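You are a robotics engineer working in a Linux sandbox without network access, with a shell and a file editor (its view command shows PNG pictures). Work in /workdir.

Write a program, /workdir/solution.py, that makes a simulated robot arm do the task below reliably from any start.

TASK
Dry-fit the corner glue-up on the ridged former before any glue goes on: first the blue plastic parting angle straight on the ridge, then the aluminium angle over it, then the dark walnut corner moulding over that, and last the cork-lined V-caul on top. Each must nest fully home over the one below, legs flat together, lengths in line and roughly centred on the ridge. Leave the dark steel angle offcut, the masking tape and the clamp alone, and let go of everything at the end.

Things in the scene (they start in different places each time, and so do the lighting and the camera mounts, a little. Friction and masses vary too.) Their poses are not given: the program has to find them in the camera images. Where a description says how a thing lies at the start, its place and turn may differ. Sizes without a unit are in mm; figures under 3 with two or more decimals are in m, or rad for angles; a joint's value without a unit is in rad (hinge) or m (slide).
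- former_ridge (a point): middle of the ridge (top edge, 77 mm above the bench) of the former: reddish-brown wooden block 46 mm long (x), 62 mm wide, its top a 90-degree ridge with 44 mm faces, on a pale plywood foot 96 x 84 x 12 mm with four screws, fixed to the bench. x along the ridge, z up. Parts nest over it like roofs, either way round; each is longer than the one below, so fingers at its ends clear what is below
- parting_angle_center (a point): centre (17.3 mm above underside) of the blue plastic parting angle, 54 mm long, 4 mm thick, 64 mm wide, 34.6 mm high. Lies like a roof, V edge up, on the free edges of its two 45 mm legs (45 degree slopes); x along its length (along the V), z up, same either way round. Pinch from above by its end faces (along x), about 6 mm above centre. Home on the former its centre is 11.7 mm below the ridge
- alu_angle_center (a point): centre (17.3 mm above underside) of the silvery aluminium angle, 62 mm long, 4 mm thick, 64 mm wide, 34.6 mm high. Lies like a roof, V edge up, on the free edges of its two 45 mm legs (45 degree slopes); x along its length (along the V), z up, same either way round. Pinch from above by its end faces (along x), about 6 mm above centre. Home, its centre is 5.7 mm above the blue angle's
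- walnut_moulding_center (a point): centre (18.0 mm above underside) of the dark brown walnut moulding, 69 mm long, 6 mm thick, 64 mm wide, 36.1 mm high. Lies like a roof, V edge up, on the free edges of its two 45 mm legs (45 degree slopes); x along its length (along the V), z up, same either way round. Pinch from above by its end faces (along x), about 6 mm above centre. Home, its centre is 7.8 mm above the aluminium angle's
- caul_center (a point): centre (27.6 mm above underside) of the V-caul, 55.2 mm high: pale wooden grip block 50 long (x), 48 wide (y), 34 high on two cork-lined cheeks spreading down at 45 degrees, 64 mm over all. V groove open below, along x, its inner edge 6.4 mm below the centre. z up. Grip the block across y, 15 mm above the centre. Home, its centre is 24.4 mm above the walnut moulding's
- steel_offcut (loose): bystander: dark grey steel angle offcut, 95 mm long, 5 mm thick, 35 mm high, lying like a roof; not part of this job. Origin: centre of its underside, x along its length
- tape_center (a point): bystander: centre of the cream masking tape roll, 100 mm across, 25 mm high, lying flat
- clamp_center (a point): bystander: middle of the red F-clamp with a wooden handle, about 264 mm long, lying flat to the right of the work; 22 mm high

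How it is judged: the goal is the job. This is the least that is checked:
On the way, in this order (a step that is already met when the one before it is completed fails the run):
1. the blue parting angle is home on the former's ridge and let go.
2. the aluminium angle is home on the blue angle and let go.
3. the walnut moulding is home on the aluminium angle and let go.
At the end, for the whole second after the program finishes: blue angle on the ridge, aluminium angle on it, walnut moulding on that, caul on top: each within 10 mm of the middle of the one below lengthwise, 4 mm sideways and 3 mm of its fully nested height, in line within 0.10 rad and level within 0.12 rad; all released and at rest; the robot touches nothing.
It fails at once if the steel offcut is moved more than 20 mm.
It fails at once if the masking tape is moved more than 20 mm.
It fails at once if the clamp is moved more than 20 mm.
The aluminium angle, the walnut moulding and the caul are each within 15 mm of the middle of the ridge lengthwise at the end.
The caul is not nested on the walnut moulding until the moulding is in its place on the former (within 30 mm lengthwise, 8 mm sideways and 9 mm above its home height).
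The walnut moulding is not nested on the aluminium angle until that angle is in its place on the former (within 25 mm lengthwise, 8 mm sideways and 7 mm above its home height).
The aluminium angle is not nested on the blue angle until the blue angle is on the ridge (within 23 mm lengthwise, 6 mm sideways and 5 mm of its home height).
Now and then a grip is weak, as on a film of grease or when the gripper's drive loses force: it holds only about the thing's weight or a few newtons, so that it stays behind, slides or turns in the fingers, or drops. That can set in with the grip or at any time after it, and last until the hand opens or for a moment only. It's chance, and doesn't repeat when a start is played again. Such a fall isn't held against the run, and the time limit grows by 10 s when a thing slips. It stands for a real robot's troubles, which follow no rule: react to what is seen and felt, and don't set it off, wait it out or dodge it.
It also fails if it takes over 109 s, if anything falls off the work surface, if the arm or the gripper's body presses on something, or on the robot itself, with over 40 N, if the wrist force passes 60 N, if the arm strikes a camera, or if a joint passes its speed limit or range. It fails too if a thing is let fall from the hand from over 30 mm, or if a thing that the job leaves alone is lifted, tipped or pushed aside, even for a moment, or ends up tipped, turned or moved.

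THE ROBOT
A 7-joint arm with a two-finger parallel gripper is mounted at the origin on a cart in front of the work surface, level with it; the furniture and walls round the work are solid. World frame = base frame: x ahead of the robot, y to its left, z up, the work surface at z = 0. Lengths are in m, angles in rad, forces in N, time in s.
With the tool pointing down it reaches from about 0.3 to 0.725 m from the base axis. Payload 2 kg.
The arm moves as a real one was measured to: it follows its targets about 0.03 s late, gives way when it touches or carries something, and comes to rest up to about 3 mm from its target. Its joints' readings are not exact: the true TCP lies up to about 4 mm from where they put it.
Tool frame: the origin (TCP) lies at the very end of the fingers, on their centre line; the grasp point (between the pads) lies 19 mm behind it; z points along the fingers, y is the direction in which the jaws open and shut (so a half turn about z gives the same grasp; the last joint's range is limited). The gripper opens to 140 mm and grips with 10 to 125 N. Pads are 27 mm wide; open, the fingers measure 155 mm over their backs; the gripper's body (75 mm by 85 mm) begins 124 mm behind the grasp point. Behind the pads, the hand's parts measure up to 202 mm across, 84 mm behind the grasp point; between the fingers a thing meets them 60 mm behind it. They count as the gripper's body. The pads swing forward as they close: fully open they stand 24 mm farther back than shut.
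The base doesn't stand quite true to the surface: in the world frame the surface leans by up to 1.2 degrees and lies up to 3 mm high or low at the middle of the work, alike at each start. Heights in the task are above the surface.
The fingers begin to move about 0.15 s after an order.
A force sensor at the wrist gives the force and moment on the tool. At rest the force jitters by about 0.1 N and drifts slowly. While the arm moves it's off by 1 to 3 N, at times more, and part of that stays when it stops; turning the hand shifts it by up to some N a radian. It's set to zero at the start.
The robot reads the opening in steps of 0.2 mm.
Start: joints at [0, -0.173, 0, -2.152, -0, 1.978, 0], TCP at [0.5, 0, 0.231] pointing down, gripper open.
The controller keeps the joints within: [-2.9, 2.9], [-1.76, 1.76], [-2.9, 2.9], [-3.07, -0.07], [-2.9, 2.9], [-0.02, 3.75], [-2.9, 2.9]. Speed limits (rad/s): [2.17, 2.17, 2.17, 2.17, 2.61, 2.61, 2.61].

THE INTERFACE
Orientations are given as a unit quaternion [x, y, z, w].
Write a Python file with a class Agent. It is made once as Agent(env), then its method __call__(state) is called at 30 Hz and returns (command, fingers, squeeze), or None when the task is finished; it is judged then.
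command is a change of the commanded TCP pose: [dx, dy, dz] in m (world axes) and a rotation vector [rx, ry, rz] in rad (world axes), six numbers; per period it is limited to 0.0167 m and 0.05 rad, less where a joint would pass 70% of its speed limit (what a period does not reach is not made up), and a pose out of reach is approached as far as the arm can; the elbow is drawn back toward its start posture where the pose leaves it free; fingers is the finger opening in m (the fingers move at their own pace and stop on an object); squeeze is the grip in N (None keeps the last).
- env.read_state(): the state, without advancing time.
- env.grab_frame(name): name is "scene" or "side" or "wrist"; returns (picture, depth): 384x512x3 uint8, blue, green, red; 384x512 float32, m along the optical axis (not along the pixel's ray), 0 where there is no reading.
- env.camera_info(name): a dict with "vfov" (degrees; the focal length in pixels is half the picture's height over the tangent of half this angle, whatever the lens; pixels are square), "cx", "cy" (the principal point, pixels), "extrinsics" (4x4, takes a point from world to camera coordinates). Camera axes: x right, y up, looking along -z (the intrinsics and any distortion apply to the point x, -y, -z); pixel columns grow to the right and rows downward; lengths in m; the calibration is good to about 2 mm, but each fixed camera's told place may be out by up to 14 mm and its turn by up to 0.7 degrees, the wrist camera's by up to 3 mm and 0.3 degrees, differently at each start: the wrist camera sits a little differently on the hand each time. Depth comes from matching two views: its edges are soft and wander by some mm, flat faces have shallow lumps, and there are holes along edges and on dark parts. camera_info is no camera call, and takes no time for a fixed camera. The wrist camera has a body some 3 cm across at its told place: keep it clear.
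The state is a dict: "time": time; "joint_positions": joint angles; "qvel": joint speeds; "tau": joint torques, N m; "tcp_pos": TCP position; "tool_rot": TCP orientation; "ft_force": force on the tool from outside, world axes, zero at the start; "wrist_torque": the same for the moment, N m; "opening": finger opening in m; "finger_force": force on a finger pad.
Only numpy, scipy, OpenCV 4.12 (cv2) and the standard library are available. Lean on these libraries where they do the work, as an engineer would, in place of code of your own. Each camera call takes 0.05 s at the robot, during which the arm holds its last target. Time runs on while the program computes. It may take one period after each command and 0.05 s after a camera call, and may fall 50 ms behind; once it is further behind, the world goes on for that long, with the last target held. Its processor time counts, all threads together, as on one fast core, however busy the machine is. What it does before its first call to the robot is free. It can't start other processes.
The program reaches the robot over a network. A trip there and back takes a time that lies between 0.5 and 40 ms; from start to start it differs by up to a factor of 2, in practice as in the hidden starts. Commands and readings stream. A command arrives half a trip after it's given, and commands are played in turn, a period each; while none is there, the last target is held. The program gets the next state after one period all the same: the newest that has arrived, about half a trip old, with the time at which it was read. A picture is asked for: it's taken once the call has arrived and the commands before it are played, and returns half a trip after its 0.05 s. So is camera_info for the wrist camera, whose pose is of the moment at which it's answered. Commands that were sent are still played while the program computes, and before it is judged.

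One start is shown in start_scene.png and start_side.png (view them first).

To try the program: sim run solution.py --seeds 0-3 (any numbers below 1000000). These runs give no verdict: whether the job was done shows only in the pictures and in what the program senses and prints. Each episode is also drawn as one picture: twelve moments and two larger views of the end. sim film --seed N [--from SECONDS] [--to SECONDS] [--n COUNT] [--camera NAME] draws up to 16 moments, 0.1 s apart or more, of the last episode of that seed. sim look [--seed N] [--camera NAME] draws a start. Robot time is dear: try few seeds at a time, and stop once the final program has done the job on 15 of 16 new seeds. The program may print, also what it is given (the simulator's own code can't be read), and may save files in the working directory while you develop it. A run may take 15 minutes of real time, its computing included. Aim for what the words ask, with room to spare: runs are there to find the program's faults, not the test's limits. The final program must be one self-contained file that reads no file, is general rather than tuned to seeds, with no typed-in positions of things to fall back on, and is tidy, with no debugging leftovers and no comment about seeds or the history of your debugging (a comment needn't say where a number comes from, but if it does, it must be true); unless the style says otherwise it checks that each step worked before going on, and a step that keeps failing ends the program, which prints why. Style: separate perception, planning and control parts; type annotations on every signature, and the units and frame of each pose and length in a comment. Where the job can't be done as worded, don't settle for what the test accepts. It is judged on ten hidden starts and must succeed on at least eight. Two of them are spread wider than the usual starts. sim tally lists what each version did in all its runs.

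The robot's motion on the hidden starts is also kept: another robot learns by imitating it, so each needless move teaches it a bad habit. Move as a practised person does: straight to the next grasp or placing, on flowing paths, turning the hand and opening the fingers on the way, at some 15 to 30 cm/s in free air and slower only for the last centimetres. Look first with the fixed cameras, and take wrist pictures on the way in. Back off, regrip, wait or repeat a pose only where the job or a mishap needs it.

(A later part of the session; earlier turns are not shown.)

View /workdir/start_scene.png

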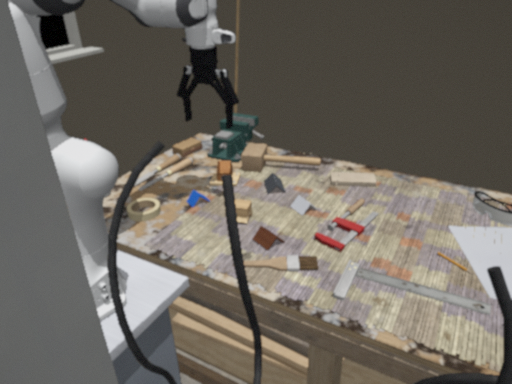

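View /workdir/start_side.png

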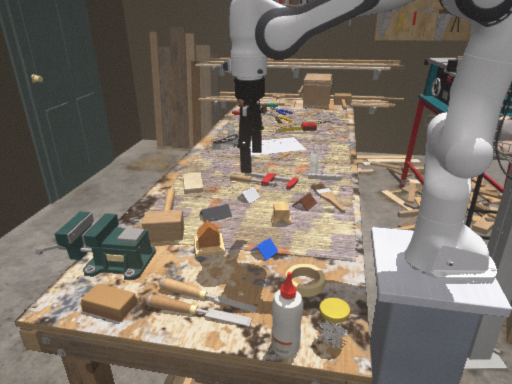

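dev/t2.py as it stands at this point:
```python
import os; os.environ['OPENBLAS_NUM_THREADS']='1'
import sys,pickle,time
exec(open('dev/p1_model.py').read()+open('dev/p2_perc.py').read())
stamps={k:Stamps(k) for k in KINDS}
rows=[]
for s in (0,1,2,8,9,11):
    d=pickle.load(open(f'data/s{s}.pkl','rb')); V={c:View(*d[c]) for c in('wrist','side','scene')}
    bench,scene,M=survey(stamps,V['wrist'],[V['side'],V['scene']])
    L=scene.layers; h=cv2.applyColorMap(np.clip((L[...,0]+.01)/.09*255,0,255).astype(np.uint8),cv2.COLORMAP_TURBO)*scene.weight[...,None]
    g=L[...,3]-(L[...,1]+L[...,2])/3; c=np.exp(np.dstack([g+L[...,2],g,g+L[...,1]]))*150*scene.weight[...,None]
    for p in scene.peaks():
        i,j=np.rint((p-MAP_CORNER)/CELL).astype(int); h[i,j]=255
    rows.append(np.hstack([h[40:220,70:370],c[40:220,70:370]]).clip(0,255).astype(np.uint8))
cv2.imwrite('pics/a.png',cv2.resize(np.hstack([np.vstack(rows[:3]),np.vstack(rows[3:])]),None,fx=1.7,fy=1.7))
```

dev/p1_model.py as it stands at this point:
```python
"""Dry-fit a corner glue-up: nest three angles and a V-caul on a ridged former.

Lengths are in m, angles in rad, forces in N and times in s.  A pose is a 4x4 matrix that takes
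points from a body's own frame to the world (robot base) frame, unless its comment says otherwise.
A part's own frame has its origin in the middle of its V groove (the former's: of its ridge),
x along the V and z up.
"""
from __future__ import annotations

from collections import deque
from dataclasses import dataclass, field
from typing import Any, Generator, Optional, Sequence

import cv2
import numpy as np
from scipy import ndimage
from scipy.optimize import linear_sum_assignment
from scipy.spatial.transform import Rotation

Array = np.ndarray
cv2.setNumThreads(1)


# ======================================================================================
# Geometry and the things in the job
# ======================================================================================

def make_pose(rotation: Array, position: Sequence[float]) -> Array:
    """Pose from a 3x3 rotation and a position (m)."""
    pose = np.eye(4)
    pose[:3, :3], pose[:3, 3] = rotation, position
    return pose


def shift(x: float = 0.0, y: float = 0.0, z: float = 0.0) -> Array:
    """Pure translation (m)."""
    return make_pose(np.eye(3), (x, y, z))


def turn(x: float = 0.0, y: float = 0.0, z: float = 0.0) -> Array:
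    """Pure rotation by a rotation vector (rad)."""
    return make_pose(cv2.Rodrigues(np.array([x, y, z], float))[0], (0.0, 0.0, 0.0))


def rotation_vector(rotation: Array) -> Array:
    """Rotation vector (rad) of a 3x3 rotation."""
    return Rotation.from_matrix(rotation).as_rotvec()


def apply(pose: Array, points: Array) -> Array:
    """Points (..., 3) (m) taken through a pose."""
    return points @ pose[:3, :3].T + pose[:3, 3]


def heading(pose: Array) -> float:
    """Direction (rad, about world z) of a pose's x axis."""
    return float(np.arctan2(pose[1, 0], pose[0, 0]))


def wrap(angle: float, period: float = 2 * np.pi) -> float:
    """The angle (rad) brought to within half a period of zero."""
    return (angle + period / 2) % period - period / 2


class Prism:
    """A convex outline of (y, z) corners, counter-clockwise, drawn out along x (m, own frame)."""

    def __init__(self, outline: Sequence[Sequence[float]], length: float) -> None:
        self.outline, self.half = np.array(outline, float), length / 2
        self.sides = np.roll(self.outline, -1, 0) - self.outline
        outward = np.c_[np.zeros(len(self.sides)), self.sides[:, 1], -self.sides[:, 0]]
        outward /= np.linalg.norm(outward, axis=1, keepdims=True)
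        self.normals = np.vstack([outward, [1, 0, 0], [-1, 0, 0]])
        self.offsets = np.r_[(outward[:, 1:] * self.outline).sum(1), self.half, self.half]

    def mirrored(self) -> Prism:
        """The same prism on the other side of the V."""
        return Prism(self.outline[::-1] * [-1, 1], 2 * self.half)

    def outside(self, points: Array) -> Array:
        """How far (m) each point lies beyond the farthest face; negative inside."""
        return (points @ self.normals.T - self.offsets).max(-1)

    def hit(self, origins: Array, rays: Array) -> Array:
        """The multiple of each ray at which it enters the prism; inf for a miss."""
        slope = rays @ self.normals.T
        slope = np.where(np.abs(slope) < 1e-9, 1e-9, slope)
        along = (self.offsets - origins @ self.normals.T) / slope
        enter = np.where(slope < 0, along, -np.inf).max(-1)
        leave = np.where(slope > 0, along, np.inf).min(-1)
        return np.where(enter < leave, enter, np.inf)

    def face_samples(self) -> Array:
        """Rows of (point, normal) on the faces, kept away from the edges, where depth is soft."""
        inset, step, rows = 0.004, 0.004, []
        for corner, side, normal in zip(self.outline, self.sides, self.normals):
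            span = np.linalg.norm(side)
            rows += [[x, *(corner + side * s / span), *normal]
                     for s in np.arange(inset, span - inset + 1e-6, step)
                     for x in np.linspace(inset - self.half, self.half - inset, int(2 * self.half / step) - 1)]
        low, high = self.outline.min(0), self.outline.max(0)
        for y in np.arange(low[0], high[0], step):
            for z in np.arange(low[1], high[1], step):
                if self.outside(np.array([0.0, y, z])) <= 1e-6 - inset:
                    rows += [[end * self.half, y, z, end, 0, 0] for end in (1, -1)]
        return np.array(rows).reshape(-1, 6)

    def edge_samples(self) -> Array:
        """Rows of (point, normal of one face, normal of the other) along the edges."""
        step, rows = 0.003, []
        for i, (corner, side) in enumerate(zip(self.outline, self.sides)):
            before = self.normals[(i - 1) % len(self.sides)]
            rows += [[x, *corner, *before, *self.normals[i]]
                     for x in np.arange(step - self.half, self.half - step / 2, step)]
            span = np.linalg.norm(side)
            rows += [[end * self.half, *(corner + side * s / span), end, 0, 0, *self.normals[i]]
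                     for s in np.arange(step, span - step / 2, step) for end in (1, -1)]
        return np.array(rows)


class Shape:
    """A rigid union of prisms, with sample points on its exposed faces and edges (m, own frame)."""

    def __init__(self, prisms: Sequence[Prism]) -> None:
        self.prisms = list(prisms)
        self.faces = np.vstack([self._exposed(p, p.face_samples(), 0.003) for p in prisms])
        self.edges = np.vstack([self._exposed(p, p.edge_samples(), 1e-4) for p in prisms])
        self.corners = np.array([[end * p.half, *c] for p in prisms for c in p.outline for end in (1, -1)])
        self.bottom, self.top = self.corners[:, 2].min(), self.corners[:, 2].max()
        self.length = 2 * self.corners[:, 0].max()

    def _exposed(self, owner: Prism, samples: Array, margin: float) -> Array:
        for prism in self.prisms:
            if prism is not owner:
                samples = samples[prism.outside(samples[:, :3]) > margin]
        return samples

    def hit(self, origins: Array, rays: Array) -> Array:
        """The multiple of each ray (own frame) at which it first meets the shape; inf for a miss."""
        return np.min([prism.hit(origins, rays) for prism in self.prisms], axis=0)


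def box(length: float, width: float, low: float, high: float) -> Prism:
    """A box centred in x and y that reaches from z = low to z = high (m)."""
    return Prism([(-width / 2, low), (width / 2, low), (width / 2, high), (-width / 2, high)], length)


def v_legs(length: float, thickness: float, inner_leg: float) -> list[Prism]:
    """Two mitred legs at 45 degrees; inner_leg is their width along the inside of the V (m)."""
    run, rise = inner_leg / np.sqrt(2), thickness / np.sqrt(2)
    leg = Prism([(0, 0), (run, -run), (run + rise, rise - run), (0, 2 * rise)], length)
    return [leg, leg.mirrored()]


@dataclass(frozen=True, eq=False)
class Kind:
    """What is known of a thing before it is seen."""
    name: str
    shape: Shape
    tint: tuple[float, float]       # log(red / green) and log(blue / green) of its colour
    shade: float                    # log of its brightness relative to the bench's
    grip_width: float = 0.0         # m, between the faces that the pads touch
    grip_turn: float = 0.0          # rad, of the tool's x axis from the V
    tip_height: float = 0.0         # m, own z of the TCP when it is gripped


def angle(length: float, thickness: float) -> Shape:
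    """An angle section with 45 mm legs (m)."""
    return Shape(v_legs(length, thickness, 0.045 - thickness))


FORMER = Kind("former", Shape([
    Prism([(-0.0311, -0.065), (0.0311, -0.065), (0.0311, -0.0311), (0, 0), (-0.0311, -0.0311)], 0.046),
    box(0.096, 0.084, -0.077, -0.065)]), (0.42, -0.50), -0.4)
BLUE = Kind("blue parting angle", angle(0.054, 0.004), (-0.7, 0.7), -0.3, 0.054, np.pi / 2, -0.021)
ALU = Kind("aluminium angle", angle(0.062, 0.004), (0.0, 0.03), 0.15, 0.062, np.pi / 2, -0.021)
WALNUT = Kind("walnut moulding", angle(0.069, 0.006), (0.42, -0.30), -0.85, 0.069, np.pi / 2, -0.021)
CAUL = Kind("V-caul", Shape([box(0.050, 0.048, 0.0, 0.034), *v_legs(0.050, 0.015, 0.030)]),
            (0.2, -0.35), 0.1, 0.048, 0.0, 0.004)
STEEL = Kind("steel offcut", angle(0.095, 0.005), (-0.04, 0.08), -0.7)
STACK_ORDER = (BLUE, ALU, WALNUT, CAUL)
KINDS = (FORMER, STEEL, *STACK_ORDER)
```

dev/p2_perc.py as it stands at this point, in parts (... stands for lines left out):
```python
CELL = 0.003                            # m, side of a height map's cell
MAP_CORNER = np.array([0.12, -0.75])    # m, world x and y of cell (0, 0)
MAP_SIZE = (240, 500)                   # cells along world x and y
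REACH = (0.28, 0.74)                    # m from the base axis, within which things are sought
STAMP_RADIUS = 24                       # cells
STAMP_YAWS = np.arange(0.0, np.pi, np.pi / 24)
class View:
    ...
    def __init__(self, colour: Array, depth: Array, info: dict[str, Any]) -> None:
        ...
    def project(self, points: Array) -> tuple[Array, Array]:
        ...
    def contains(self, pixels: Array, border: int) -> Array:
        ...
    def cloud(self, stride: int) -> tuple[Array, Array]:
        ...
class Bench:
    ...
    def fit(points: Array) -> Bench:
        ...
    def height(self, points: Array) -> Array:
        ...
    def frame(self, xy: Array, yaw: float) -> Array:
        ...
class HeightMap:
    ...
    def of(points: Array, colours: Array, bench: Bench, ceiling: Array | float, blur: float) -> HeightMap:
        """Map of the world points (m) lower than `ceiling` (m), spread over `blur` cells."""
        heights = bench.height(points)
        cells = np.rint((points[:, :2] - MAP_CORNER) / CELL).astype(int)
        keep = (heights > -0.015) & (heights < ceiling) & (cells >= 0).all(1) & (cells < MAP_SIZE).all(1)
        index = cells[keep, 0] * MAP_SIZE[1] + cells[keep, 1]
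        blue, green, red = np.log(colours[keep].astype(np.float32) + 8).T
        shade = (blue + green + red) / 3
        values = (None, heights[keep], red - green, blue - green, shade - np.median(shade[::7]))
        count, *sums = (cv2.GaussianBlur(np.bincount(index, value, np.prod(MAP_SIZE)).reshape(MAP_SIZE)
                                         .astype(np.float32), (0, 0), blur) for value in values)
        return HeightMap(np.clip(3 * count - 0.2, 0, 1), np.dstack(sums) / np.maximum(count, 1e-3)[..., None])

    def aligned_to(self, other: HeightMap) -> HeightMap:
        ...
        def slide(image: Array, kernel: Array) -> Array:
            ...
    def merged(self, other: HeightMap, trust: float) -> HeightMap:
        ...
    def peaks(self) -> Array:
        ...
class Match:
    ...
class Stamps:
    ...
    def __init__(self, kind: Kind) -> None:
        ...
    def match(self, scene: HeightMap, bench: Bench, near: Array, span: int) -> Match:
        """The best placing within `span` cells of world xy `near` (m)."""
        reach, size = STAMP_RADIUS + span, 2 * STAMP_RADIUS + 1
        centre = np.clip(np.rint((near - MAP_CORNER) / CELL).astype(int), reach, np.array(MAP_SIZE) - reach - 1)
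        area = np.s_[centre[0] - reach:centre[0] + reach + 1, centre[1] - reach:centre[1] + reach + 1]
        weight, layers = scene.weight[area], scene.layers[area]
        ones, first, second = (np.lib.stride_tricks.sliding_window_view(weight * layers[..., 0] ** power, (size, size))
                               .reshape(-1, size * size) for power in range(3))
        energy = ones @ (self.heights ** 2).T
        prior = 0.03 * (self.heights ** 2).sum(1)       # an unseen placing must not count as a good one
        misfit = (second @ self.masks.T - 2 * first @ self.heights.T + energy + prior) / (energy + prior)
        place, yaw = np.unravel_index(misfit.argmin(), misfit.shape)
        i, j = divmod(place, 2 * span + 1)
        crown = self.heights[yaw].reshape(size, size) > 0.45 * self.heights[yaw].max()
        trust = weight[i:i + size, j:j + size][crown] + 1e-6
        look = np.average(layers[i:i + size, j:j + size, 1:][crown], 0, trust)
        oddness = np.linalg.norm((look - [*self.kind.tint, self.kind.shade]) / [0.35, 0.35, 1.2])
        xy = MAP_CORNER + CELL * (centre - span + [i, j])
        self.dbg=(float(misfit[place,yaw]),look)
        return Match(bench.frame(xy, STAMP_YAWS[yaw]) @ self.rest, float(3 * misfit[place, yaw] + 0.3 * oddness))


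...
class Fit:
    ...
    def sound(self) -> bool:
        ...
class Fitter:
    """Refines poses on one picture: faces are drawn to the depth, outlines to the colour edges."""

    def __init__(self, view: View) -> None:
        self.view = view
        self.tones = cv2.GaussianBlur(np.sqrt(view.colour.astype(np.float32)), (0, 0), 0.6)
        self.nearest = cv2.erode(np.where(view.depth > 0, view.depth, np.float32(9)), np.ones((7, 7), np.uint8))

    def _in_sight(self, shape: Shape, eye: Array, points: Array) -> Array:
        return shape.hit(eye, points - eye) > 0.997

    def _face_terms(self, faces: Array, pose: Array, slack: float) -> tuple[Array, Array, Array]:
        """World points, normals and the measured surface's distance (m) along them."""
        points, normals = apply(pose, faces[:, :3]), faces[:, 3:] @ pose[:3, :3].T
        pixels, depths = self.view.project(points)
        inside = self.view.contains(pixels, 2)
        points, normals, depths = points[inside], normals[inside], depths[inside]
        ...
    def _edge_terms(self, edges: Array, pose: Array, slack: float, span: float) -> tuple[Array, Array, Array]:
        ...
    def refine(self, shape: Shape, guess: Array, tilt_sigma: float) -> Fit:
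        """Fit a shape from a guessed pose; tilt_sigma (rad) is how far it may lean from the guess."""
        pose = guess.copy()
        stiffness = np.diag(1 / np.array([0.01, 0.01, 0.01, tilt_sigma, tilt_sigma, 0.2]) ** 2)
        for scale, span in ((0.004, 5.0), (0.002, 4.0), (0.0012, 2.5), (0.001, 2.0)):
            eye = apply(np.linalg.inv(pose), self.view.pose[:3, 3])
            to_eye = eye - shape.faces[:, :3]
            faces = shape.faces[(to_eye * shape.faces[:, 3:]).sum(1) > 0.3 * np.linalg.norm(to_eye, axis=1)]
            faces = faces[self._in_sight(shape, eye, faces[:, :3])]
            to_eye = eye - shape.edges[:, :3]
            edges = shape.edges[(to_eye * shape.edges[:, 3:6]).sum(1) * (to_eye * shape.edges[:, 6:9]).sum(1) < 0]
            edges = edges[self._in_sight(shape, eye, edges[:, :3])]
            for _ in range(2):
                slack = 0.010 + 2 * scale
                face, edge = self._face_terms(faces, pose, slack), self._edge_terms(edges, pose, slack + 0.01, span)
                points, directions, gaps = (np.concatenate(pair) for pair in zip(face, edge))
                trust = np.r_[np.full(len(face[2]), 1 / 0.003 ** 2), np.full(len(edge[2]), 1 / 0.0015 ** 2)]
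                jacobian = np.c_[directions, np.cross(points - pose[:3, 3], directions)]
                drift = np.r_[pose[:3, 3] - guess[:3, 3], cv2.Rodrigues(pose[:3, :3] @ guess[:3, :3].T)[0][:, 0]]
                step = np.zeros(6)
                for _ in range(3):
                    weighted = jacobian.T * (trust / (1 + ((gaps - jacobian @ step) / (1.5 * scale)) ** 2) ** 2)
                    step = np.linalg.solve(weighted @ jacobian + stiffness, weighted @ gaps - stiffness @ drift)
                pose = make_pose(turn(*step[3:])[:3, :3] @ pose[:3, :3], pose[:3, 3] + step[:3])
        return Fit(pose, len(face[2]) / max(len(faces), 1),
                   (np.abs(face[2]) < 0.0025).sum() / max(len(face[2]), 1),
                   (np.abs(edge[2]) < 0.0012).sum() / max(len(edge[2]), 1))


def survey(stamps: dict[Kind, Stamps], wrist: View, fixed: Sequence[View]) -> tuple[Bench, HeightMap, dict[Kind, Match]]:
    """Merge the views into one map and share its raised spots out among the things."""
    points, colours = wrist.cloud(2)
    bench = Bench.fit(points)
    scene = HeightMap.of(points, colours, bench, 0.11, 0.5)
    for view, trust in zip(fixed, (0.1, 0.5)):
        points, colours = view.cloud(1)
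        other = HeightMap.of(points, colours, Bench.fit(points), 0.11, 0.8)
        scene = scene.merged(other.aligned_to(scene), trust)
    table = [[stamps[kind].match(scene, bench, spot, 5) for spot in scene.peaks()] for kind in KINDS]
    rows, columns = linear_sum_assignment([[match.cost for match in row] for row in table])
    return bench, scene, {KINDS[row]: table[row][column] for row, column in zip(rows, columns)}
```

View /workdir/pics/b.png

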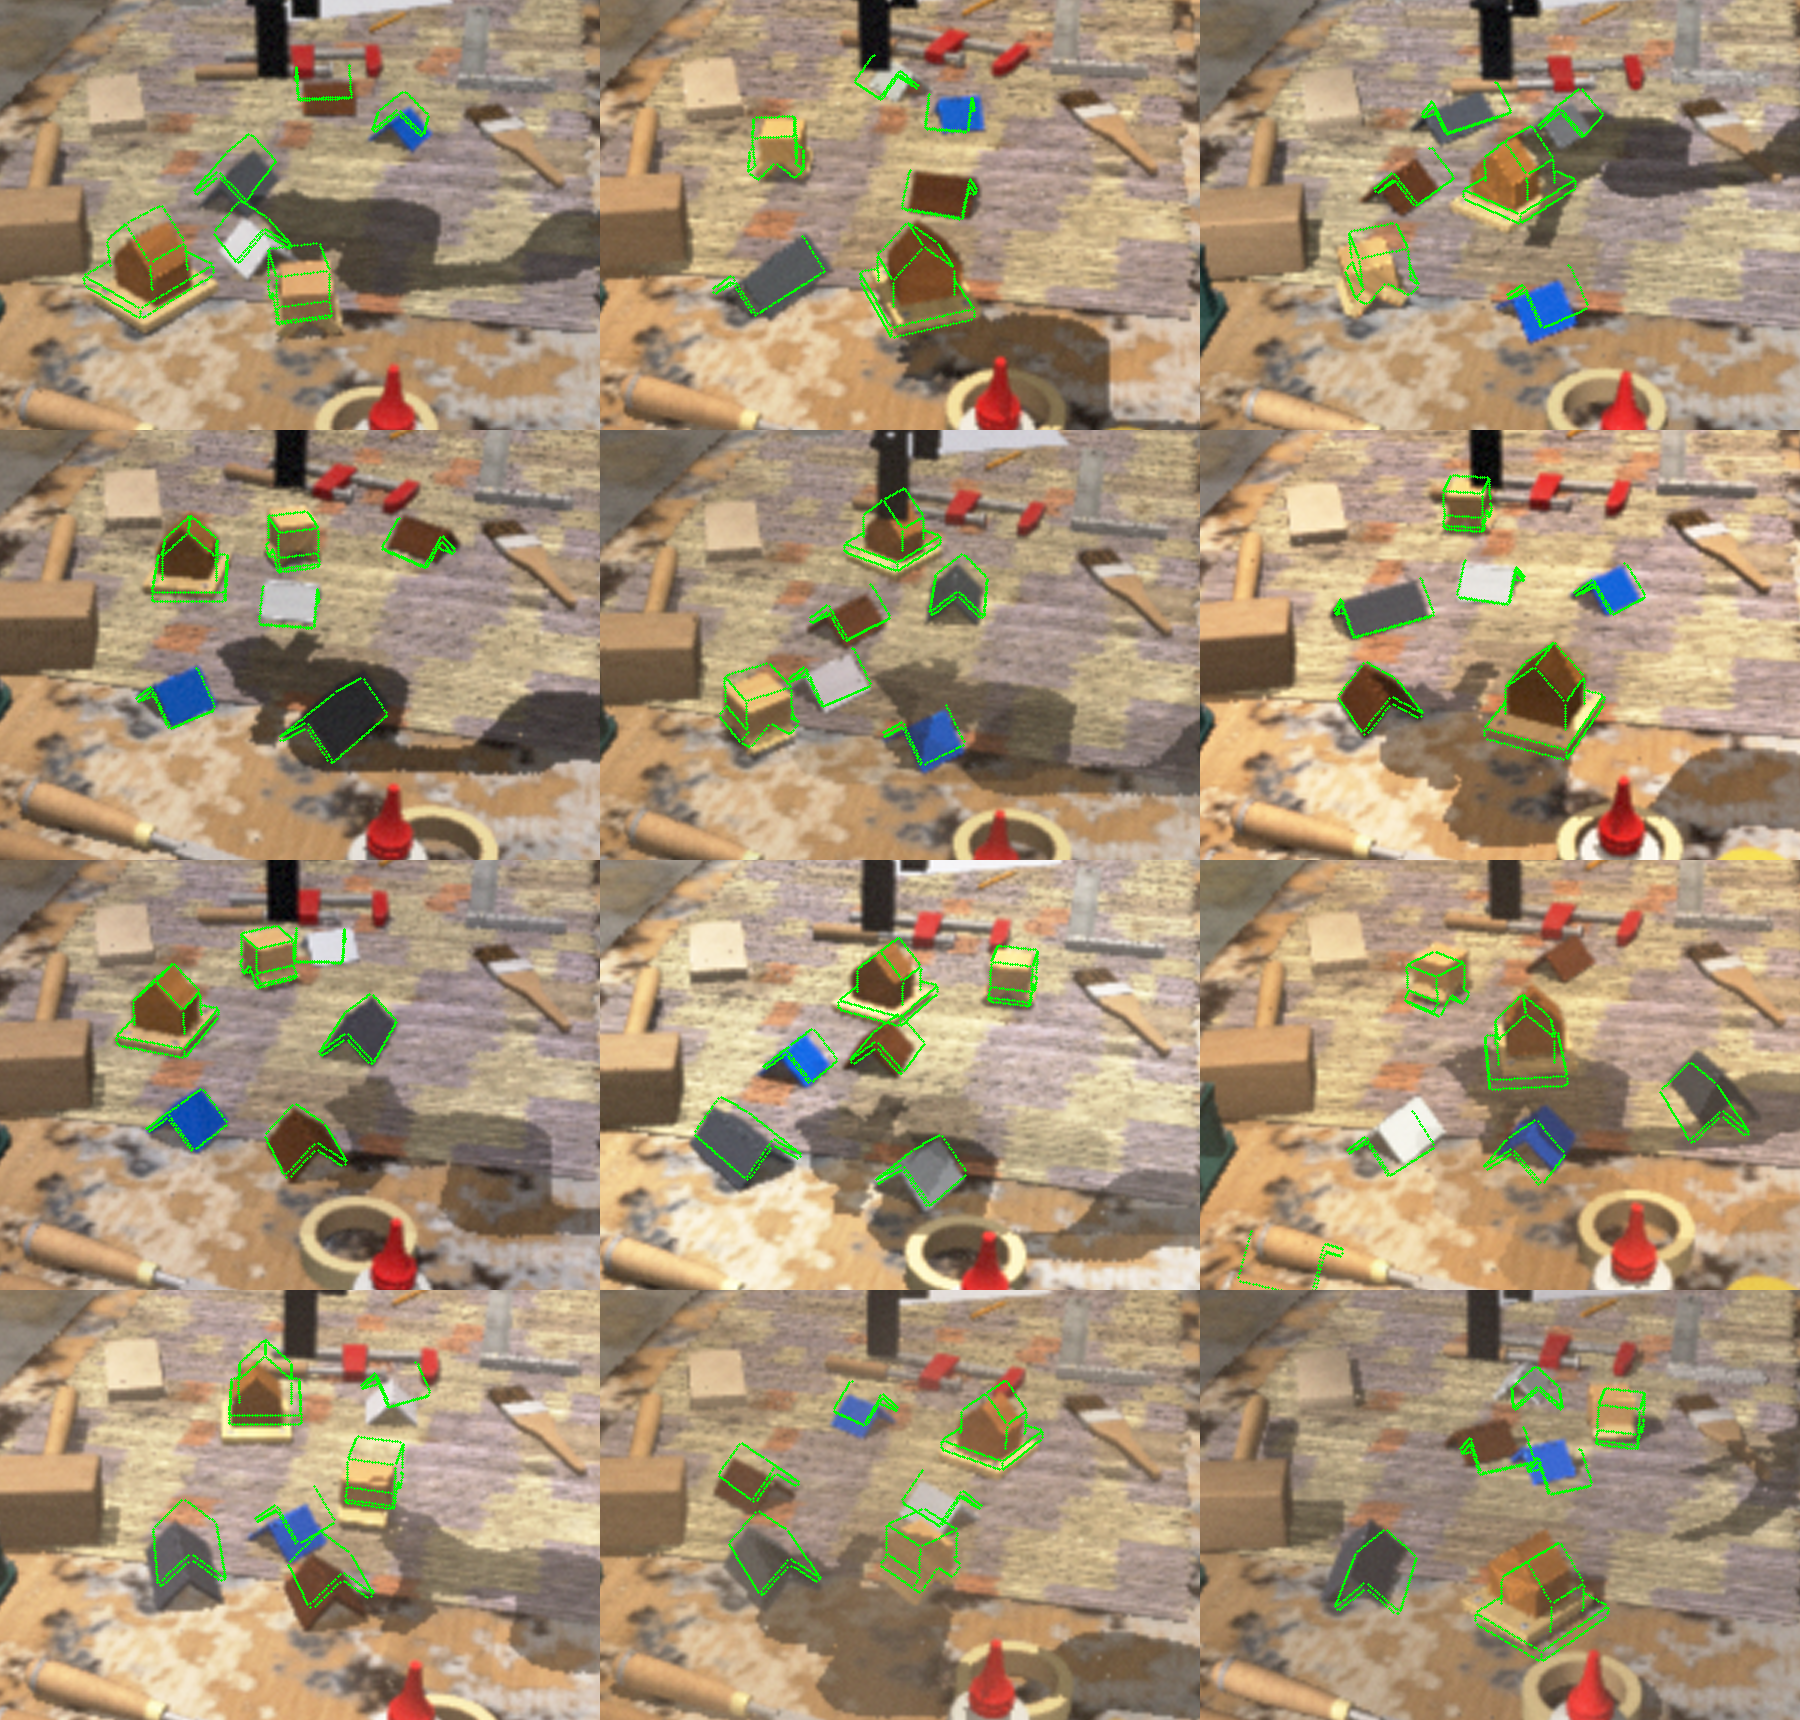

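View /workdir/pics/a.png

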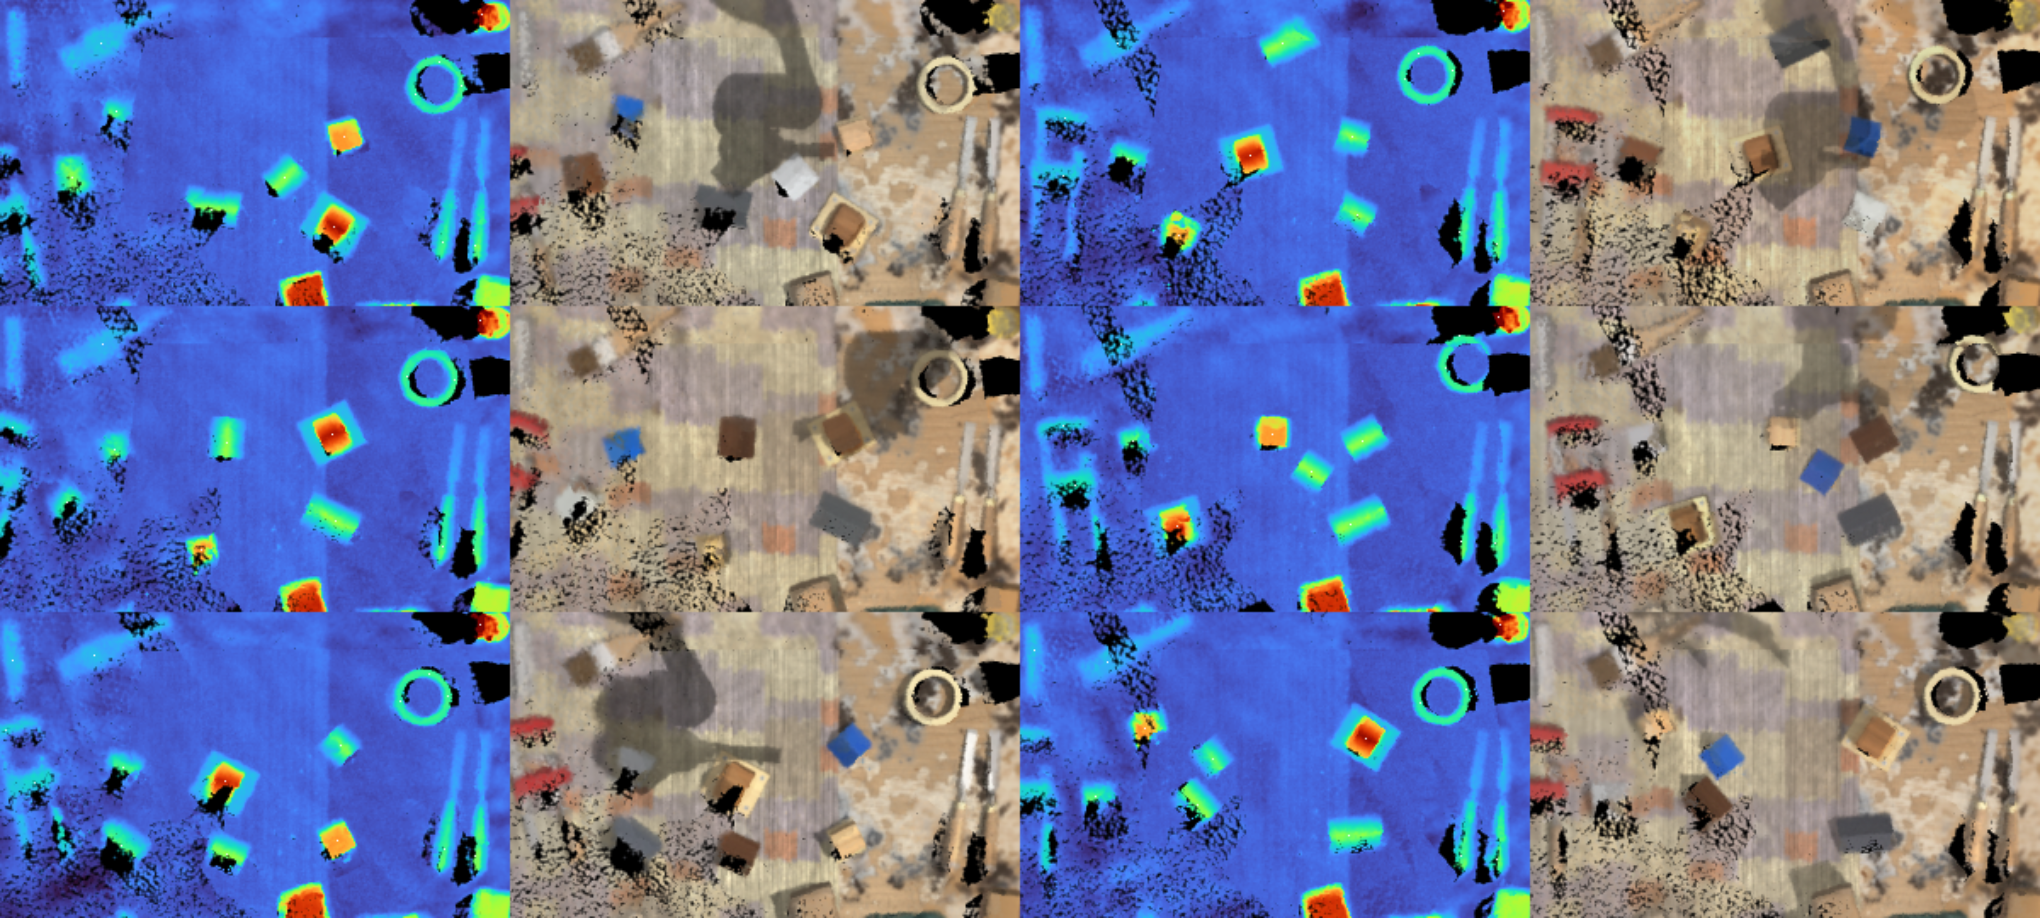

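```bash
cd /workdir; python3 - <<'E'
import re
m=open('dev/p1_model.py').read()
a=m.index('class Prism:'); b=m.index('def box(')
m=m[:a]+'''@dataclass
class Solid:
    """A convex body: the points p (m, own frame) with normals . p <= offsets."""
    normals: Array
    offsets: Array

    def outside(self, points: Array) -> Array:
        """How far (m) each point lies beyond the farthest face; negative inside."""
        return (points @ self.normals.T - self.offsets).max(-1)

    def hit(self, origins: Array, rays: Array) -> Array:
        """The multiple of each ray at which it enters the body; inf for a miss."""
        slope = self.normals @ np.atleast_2d(rays).T
        slope[np.abs(slope) < 1e-9] = 1e-9
        along = (self.offsets[:, None] - self.normals @ np.atleast_2d(origins).T) / slope
        enter = np.where(slope < 0, along, -np.inf).max(0)
        leave = np.where(slope > 0, along, np.inf).min(0)
        return np.where(enter < leave, enter, np.inf)


@dataclass
class Shape:
    """A rigid union of convex bodies, with samples of its surface (m, own frame)."""
    solids: list[Solid]
    faces: Array        # rows of (point, normal), kept away from the edges, where depth is soft
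    edges: Array        # rows of (point, normal of one face, normal of the other)

    @staticmethod
    def prism(outline: Sequence[Sequence[float]], length: float) -> Shape:
        """A convex outline of (y, z) corners, counter-clockwise, drawn out along x (m)."""
        corners, half = np.array(outline, float), length / 2
        sides = np.roll(corners, -1, 0) - corners
        spans = np.linalg.norm(sides, axis=1)
        outward = np.c_[np.zeros(len(sides)), sides[:, 1] / spans, -sides[:, 0] / spans]
        solid = Solid(np.vstack([outward, [1, 0, 0], [-1, 0, 0]]), np.r_[(outward[:, 1:] * corners).sum(1), half, half])

        def spread(low: float, high: float, step: float) -> Array:
            return np.linspace(low, high, max(int((high - low) / step + 1.01), 0) if high >= low else 0)

        inset, face_step, edge_step = 0.004, 0.004, 0.003
        faces, edges = [], []
        for i, (corner, side, span) in enumerate(zip(corners, sides, spans)):
            faces += [[x, *(corner + side * s / span), *outward[i]] for s in spread(inset, span - inset, face_step)
                      for x in spread(inset - half, half - inset, face_step)]
            edges += [[x, *corner, *outward[i - 1], *outward[i]]
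                      for x in spread(edge_step - half, half - edge_step, edge_step)]
            edges += [[end * half, *(corner + side * s / span), end, 0, 0, *outward[i]]
                      for s in spread(edge_step, span - edge_step, edge_step) for end in (1, -1)]
        low, high = corners.min(0), corners.max(0)
        faces += [[end * half, y, z, end, 0, 0] for y in spread(low[0], high[0], face_step)
                  for z in spread(low[1], high[1], face_step) for end in (1, -1)
                  if solid.outside(np.array([0.0, y, z])) < -inset]
        return Shape([solid], np.array(faces), np.array(edges))

    @staticmethod
    def union(pieces: Sequence[Shape]) -> Shape:
        """The pieces as one shape, less the samples that lie where they meet."""
        def exposed(owner: Shape, samples: Array, margin: float) -> Array:
            for solid in (s for piece in pieces if piece is not owner for s in piece.solids):
                samples = samples[solid.outside(samples[:, :3]) > margin]
            return samples

        return Shape([solid for piece in pieces for solid in piece.solids],
                     np.vstack([exposed(piece, piece.faces, 0.003) for piece in pieces]),
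                     np.vstack([exposed(piece, piece.edges, 1e-4) for piece in pieces]))

    def moved(self, pose: Array) -> Shape:
        """The shape taken through a pose."""
        def carry(rows: Array) -> Array:
            turned = (rows.reshape(-1, 3) @ pose[:3, :3].T).reshape(rows.shape)
            turned[:, :3] += pose[:3, 3]
            return turned

        normals = [solid.normals @ pose[:3, :3].T for solid in self.solids]
        solids = [Solid(n, solid.offsets + n @ pose[:3, 3]) for n, solid in zip(normals, self.solids)]
        return Shape(solids, carry(self.faces), carry(self.edges))

    def hit(self, origins: Array, rays: Array) -> Array:
        """The multiple of each ray (own frame) at which it first meets the shape; inf for a miss."""
        return np.min([solid.hit(origins, rays) for solid in self.solids], axis=0)

    def in_sight(self, eye: Array, samples: Array) -> Array:
        """Those of the samples that the shape itself does not hide from the eye (m, own frame)."""
        return samples[self.hit(eye, samples[:, :3] - eye) > 1 - 0.001 / np.linalg.norm(eye)]

    @property
    def bottom(self) -> float:
        """Own z (m) of the lowest point."""
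        return float(self.edges[:, 2].min())

    @property
    def top(self) -> float:
        """Own z (m) of the highest point."""
        return float(np.max([self.edges[:, 2].max(), *self.hit_from_above()]))

'''.replace('''        return float(np.max([self.edges[:, 2].max(), *self.hit_from_above()]))
''','''        return float(1 - self.hit(np.array([0.0, 1e-6, 1.0]), np.array([0.0, 0.0, -1.0]))[0])
''').replace('Own z (m) of the highest point.','Own z (m) of the top, above the origin.')+'''
def box(length: float, width: float, low: float, high: float) -> Shape:
    """A box centred in x and y that reaches from z = low to z = high (m)."""
    return Shape.prism([(-width / 2, low), (width / 2, low), (width / 2, high), (-width / 2, high)], length)


def v_section(length: float, thickness: float, inner_leg: float) -> Shape:
    """Two mitred legs at 45 degrees; inner_leg is their width along the inside of the V (m)."""
    run, rise = inner_leg / np.sqrt(2), thickness / np.sqrt(2)
    leg = Shape.prism([(0, 0), (run, -run), (run + rise, rise - run), (0, 2 * rise)], length)
    return Shape.union([leg, leg.moved(turn(z=np.pi))])


@dataclass(frozen=True, eq=False)
class Kind:
    """What is known of a thing before it is seen."""
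    name: str
    shape: Shape
    tint: tuple[float, float]       # log(red / green) and log(blue / green) of its colour
    shade: float                    # log of its brightness relative to the bench's
    grip_width: float = 0.0         # m, between the faces that the pads touch
    grip_turn: float = 0.0          # rad, of the tool's x axis from the V
    tip_height: float = 0.0         # m, own z of the TCP when it is gripped


FORMER = Kind("former", Shape.union([
    Shape.prism([(-0.0311, -0.065), (0.0311, -0.065), (0.0311, -0.0311), (0, 0), (-0.0311, -0.0311)], 0.046),
    box(0.096, 0.084, -0.077, -0.065)]), (0.33, -0.39), -0.45)
BLUE = Kind("blue parting angle", v_section(0.054, 0.004, 0.041), (-0.55, 0.54), -0.5, 0.054, np.pi / 2, -0.021)
ALU = Kind("aluminium angle", v_section(0.062, 0.004, 0.041), (0.0, -0.01), 0.1, 0.062, np.pi / 2, -0.021)
WALNUT = Kind("walnut moulding", v_section(0.069, 0.006, 0.039), (0.36, -0.30), -0.8, 0.069, np.pi / 2, -0.020)
CAUL = Kind("V-caul", Shape.union([box(0.050, 0.048, 0.0, 0.034), v_section(0.050, 0.015, 0.030)]),
            (0.16, -0.29), 0.0, 0.048, 0.0, 0.004)
STEEL = Kind("steel offcut", v_section(0.095, 0.005, 0.040), (-0.01, 0.03), -0.65)
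STACK_ORDER = (BLUE, ALU, WALNUT, CAUL)
KINDS = (FORMER, STEEL, *STACK_ORDER)

'''
open('dev/p1_model.py','w').write(m)
p=open('dev/p2_perc.py').read()
p=p.replace('''    def _in_sight(self, shape: Shape, eye: Array, points: Array) -> Array:
        return shape.hit(eye, points - eye) > 0.997

''','')
p=p.replace("faces = faces[self._in_sight(shape, eye, faces[:, :3])]","faces = shape.in_sight(eye, faces)").replace("edges = edges[self._in_sight(shape, eye, edges[:, :3])]","edges = shape.in_sight(eye, edges)")
p=p.replace("np.clip(3 * count - 0.2, 0, 1)","np.clip(6 * count - 0.2, 0, 1)").replace("0.11, 0.8)","0.11, 1.0)")
p=p.replace("float(3 * misfit[place, yaw] + 0.3 * oddness)","float(3 * misfit[place, yaw] + 0.7 * oddness)").replace("[0.35, 0.35, 1.2]","[0.35, 0.35, 0.9]")
p=p.replace('''def survey(''','''class Outlines:
    """Scores a thing's yaw by its edges in a distant picture, where depth is too soft to tell."""
    DIRECTIONS, SPAN = 12, 8        # SPAN: pixels by which the camera's told pose may mislead

    def __init__(self, view: View) -> None:
        self.view = view
        self.tones = np.sqrt(view.colour.astype(np.float32))

    def scores(self, shape: Shape, pose: Array) -> Array:
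        """Mean edge strength for the pose turned about its z by each of STAMP_YAWS."""
        half = 40
        centre = self.view.project(pose[None, :3, 3])[0][0]
        patch = cv2.merge([cv2.getRectSubPix(plane, (2 * half + 1,) * 2, tuple(centre)) for plane in cv2.split(self.tones)])
        dx, dy = (cv2.Scharr(patch, -1, *order) / 32 for order in ((1, 0), (0, 1)))
        angles = np.arange(self.DIRECTIONS) * np.pi / self.DIRECTIONS
        across = np.array([np.linalg.norm(dx * np.cos(a) + dy * np.sin(a), axis=2) for a in angles])
        strength = np.tanh(np.maximum(across - np.roll(across, self.DIRECTIONS // 2, 0), 0) / CAP)
        windows = np.lib.stride_tricks.sliding_window_view(strength, (2 * self.SPAN + 1,) * 2, (1, 2))
        scores = []
        for yaw in STAMP_YAWS:
            turned = pose @ turn(z=yaw)
            eye = apply(np.linalg.inv(turned), self.view.pose[:3, 3])
            edges = shape.in_sight(eye, shape.edges)
            pixels = self.view.project(apply(turned, edges[:, :3]))[0]
            along = self.view.project(apply(turned, edges[:, :3] + 0.001 * np.cross(edges[:, 3:6], edges[:, 6:9])))[0] - pixels
            bins = np.rint(np.arctan2(along[:, 0], -along[:, 1]) / np.pi * self.DIRECTIONS).astype(int) % self.DIRECTIONS
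            columns, rows = np.clip(np.rint(pixels - centre).astype(int) + half - self.SPAN, 0, 2 * (half - self.SPAN)).T
            sil=(((eye-edges[:,:3])*edges[:,3:6]).sum(1)*((eye-edges[:,:3])*edges[:,6:9]).sum(1)<0)
            scores.append(np.average(windows[bins, rows, columns], 0, np.linalg.norm(along, axis=1)*np.where(sil,1,CR)).max())
        return np.array(scores)


def survey(''')
open('dev/p2_perc.py','w').write(p)
E
cat > dev/t3.py <<'E'
import os; os.environ['OPENBLAS_NUM_THREADS']='1'
import sys,pickle,time
exec(open('dev/p1_model.py').read()+open('dev/p2_perc.py').read())
stamps={k:Stamps(k) for k in KINDS}
cases=[]
for s in range(14):
    d=pickle.load(open(f'data/s{s}.pkl','rb')); V={c:View(*d[c]) for c in('wrist','side','scene')}
    bench,scene,M=survey(stamps,V['wrist'],[V['side'],V['scene']])
    print(s,[(k.name[:3],m.pose[:2,3].round(2).tolist(),round(m.cost,2), round(sorted(c.cost for c in [stamps[k].match(scene,bench,p,5) for p in scene.peaks() if np.linalg.norm(p-m.pose[:2,3])>.05])[0],2)) for k,m in M.items()])
    F=Fitter(V['wrist'])
    for k,m in M.items():
        fs=[F.refine(k.shape,m.pose@turn(z=a),.01) for a in ((0,np.pi/2) if k is CAUL else (0,))]
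        if k is CAUL: print('   caul',[(round(f.seen,2),round(f.faces,2),round(f.edges,2)) for f in fs])
        f=max(fs,key=lambda f:f.faces+f.edges)
        if f.sound and f.seen>.2: cases.append((s,k,f.pose@turn(z=.05),[Outlines(V['side']),Outlines(V['scene'])]))
for CAP,CR in((.4,1),(.8,1),(1.5,1),(.8,.4),(.8,0),(.4,.4)):
    t=time.process_time();E={}
    for s,k,p,O in cases:
        sc=[o.scores(k.shape,p) for o in O]
        E.setdefault(k.name,[]).append(int(abs(np.degrees(wrap(STAMP_YAWS[(sc[0]+sc[1]).argmax()]+.05,np.pi)))))
    print(CAP,CR,(time.process_time()-t)/len(cases));[print('  ',k,v) for k,v in E.items()]
E
python3 dev/t3.py | sed 's/np.float64//g'
```

```text
0 [('for', [0.64, 0.05], 0.31, 0.97), ('ste', [0.6, -0.16], 0.51, 1.48), ('blu', [0.44, -0.33], 0.88, 2.0), ('alu', [0.55, -0.04], 0.32, 1.05), ('wal', [0.55, -0.41], 0.45, 1.45), ('V-c', [0.48, 0.07], 0.34, 1.04)]
   caul [(0.87, (0.95), (0.49)), (0.92, (0.99), (0.88))]
1 [('for', [0.47, 0.05], 0.34, 1.03), ('ste', [0.62, 0.05], 0.34, 1.47), ('blu', [0.49, -0.34], 0.76, 2.22), ('alu', [0.59, -0.42], 0.69, 1.09), ('wal', [0.47, -0.14], 0.22, 1.34), ('V-c', [0.67, -0.18], 0.71, 0.96)]
   caul [(0.12, (1.0), (0.97)), (0.3, (0.68), (0.67))]
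2 [('for', [0.54, -0.14], 0.38, 1.07), ('ste', [0.65, -0.32], 0.84, 1.56), ('blu', [0.47, 0.06], 0.33, 2.13), ('alu', [0.51, -0.32], 0.93, 0.95), ('wal', [0.66, -0.14], 0.33, 1.42), ('V-c', [0.64, 0.05], 0.28, 1.05)]
   caul [(0.98, (0.91), (0.91)), (0.92, (0.74), (0.61))]
3 [('for', [0.68, -0.2], 0.37, 0.92), ('ste', [0.46, 0.05], 0.53, 1.42), ('blu', [0.62, 0.05], 0.36, 1.96), ('alu', [0.55, -0.16], 0.25, 1.32), ('wal', [0.43, -0.35], 0.38, 1.29), ('V-c', [0.58, -0.28], 0.4, 0.98)]
   caul [(0.79, (0.84), (0.49)), (0.63, (0.98), (0.68))]
4 [('for', [0.6, -0.35], 0.51, 0.95), ('ste', [0.49, -0.25], 0.28, 1.44), ('blu', [0.47, 0.05], 0.69, 1.96), ('alu', [0.59, -0.03], 0.26, 1.16), ('wal', [0.6, -0.16], 0.54, 1.33), ('V-c', [0.63, 0.07], 0.34, 0.9)]
   caul [(0.84, (0.71), (0.57)), (0.91, (0.87), (0.68))]
5 [('for', [0.45, 0.05], 0.46, 0.97), ('ste', [0.66, -0.13], 0.18, 1.29), ('blu', [0.42, -0.2], 0.37, 2.13), ('alu', [0.56, -0.2], 0.43, 1.37), ('wal', [0.62, 0.05], 0.41, 1.17), ('V-c', [0.62, -0.37], 0.59, 1.07)]
   caul [(0.0, (0.0), (0.0)), (0.0, (0.0), (0.0))]
6 [('for', [0.69, -0.14], 0.43, 0.97), ('ste', [0.47, -0.17], 0.19, 1.41), ('blu', [0.61, 0.04], 0.38, 2.02), ('alu', [0.55, -0.38], 0.6, 1.09), ('wal', [0.48, 0.05], 0.23, 1.29), ('V-c', [0.61, -0.3], 0.5, 0.95)]
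   caul [(0.5, (0.97), (0.97)), (0.27, (0.7), (0.56))]
7 [('for', [0.58, -0.28], 0.39, 1.06), ('ste', [0.64, 0.05], 0.24, 1.21), ('blu', [0.64, -0.11], 0.53, 1.87), ('alu', [0.46, 0.06], 0.63, 1.28), ('wal', [0.55, -0.16], 0.3, 1.32), ('V-c', [0.44, -0.34], 0.5, 1.08)]
   caul [(0.0, (0.0), (0.0)), (0.0, (0.0), (0.0))]
8 [('for', [0.51, -0.13], 0.26, 0.98), ('ste', [0.31, -0.07], 0.44, 1.54), ('blu', [0.48, 0.05], 0.47, 2.01), ('alu', [0.62, 0.05], 0.38, 1.24), ('wal', [0.52, -0.35], 0.95, 1.32), ('V-c', [0.65, -0.26], 0.58, 1.01)]
   caul [(0.05, (0.78), (0.88)), (0.05, (0.7), (1.0))]
9 [('for', [0.63, -0.26], 0.31, 1.03), ('ste', [0.62, 0.06], 0.24, 1.33), ('blu', [0.53, -0.02], 0.58, 2.19), ('alu', [0.48, -0.34], 0.87, 1.14), ('wal', [0.47, 0.07], 0.28, 1.18), ('V-c', [0.46, -0.1], 0.27, 1.01)]
   caul [(0.94, (0.99), (0.94)), (0.83, (0.91), (0.75))]
10 [('for', [0.44, -0.25], 0.29, 0.9), ('ste', [0.62, 0.05], 0.29, 1.37), ('blu', [0.61, -0.3], 0.47, 1.97), ('alu', [0.47, -0.1], 0.29, 1.31), ('wal', [0.68, -0.1], 0.25, 1.46), ('V-c', [0.47, 0.04], 0.35, 0.84)]
   caul [(0.89, (0.87), (0.71)), (0.79, (0.82), (0.69))]
11 [('for', [0.46, 0.07], 0.28, 0.94), ('ste', [0.63, 0.05], 0.29, 1.56), ('blu', [0.5, -0.2], 0.39, 2.18), ('alu', [0.56, -0.4], 0.79, 1.12), ('wal', [0.57, -0.23], 0.23, 1.4), ('V-c', [0.44, -0.32], 0.59, 0.87)]
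   caul [(0.08, (0.33), (0.6)), (0.04, (0.62), (0.6))]
12 [('for', [0.51, -0.21], 0.21, 1.01), ('ste', [0.46, 0.04], 0.46, 1.46), ('blu', [0.62, 0.06], 0.39, 2.1), ('alu', [0.54, -0.09], 0.37, 1.28), ('wal', [0.63, -0.26], 0.68, 1.44), ('V-c', [0.37, -0.23], 0.25, 1.08)]
   caul [(0.96, (0.85), (0.54)), (0.94, (0.98), (0.93))]
13 [('for', [0.62, 0.03], 0.27, 0.97), ('ste', [0.45, -0.29], 0.43, 1.38), ('blu', [0.46, 0.07], 0.54, 1.88), ('alu', [0.53, -0.27], 0.39, 1.08), ('wal', [0.54, -0.08], 0.27, 1.28), ('V-c', [0.42, -0.09], 0.2, 1.18)]
   caul [(0.91, (1.0), (0.85)), (0.84, (0.98), (0.6))]
0.4 1 0.016280852523076917
   former [2, 2, 2, 2, 2, 2, 2, 4, 4, 2, 2]
   steel offcut [2, 2, 2, 2, 2, 2, 2, 2, 2, 2, 2, 2, 2, 2]
   aluminium angle [4, 2, 4, 4, 2, 2, 4, 4, 2]
   V-caul [2, 2, 2, 4, 4, 4, 4, 87, 2]
   walnut moulding [2, 4, 4, 2, 2, 2, 2, 10, 2, 2]
   blue parting angle [2, 2, 2, 2, 4, 85, 4, 4, 2, 2, 4, 4]
0.8 1 0.016108695461538463
   former [2, 2, 2, 2, 2, 2, 2, 4, 4, 2, 2]
   steel offcut [2, 2, 4, 2, 2, 4, 2, 2, 2, 2, 2, 2, 2, 2]
   aluminium angle [2, 2, 2, 4, 2, 2, 2, 2, 2]
   V-caul [4, 2, 2, 4, 4, 4, 4, 2, 2]
   walnut moulding [2, 4, 4, 2, 2, 2, 2, 10, 2, 2]
   blue parting angle [2, 2, 2, 2, 4, 2, 4, 2, 2, 2, 4, 4]
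1.5 1 0.01599542353846153
   former [2, 10, 2, 2, 2, 2, 2, 4, 4, 2, 2]
   steel offcut [2, 2, 2, 2, 2, 4, 2, 2, 2, 2, 2, 2, 2, 2]
   aluminium angle [2, 2, 2, 4, 2, 2, 2, 4, 2]
   V-caul [4, 2, 2, 4, 4, 2, 2, 2, 2]
   walnut moulding [2, 4, 4, 2, 2, 2, 2, 10, 2, 2]
   blue parting angle [2, 2, 4, 2, 4, 2, 4, 2, 2, 2, 4, 2]
0.8 0.4 0.016097274076923074
   former [2, 2, 4, 2, 2, 2, 2, 4, 2, 2, 2]
   steel offcut [2, 2, 2, 2, 2, 4, 2, 2, 2, 2, 2, 2, 2, 2]
   aluminium angle [2, 10, 2, 4, 2, 2, 4, 4, 2]
   V-caul [4, 2, 2, 4, 4, 4, 4, 87, 2]
   walnut moulding [2, 2, 4, 2, 2, 2, 2, 10, 2, 2]
   blue parting angle [2, 2, 4, 2, 4, 2, 4, 2, 2, 2, 4, 2]
0.8 0 0.016327132246153845
   former [4, 2, 2, 2, 2, 2, 2, 4, 2, 2, 2]
   steel offcut [4, 2, 2, 2, 2, 4, 2, 4, 2, 2, 2, 2, 2, 2]
   aluminium angle [2, 10, 2, 4, 2, 2, 4, 4, 2]
   V-caul [4, 2, 2, 4, 4, 2, 4, 87, 2]
   walnut moulding [2, 2, 4, 2, 2, 2, 2, 10, 2, 2]
   blue parting angle [2, 2, 4, 2, 2, 4, 2, 2, 2, 2, 4, 2]
0.4 0.4 0.016426452476923085
   former [2, 2, 4, 2, 2, 2, 2, 4, 2, 2, 2]
   steel offcut [2, 2, 2, 2, 2, 2, 2, 2, 2, 2, 2, 2, 2, 2]
   aluminium angle [4, 2, 2, 4, 2, 2, 4, 4, 2]
   V-caul [4, 2, 2, 4, 4, 4, 4, 87, 2]
   walnut moulding [2, 4, 4, 2, 2, 2, 2, 10, 2, 2]
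   blue parting angle [4, 2, 2, 2, 4, 4, 2, 2, 2, 2, 4, 4]
```

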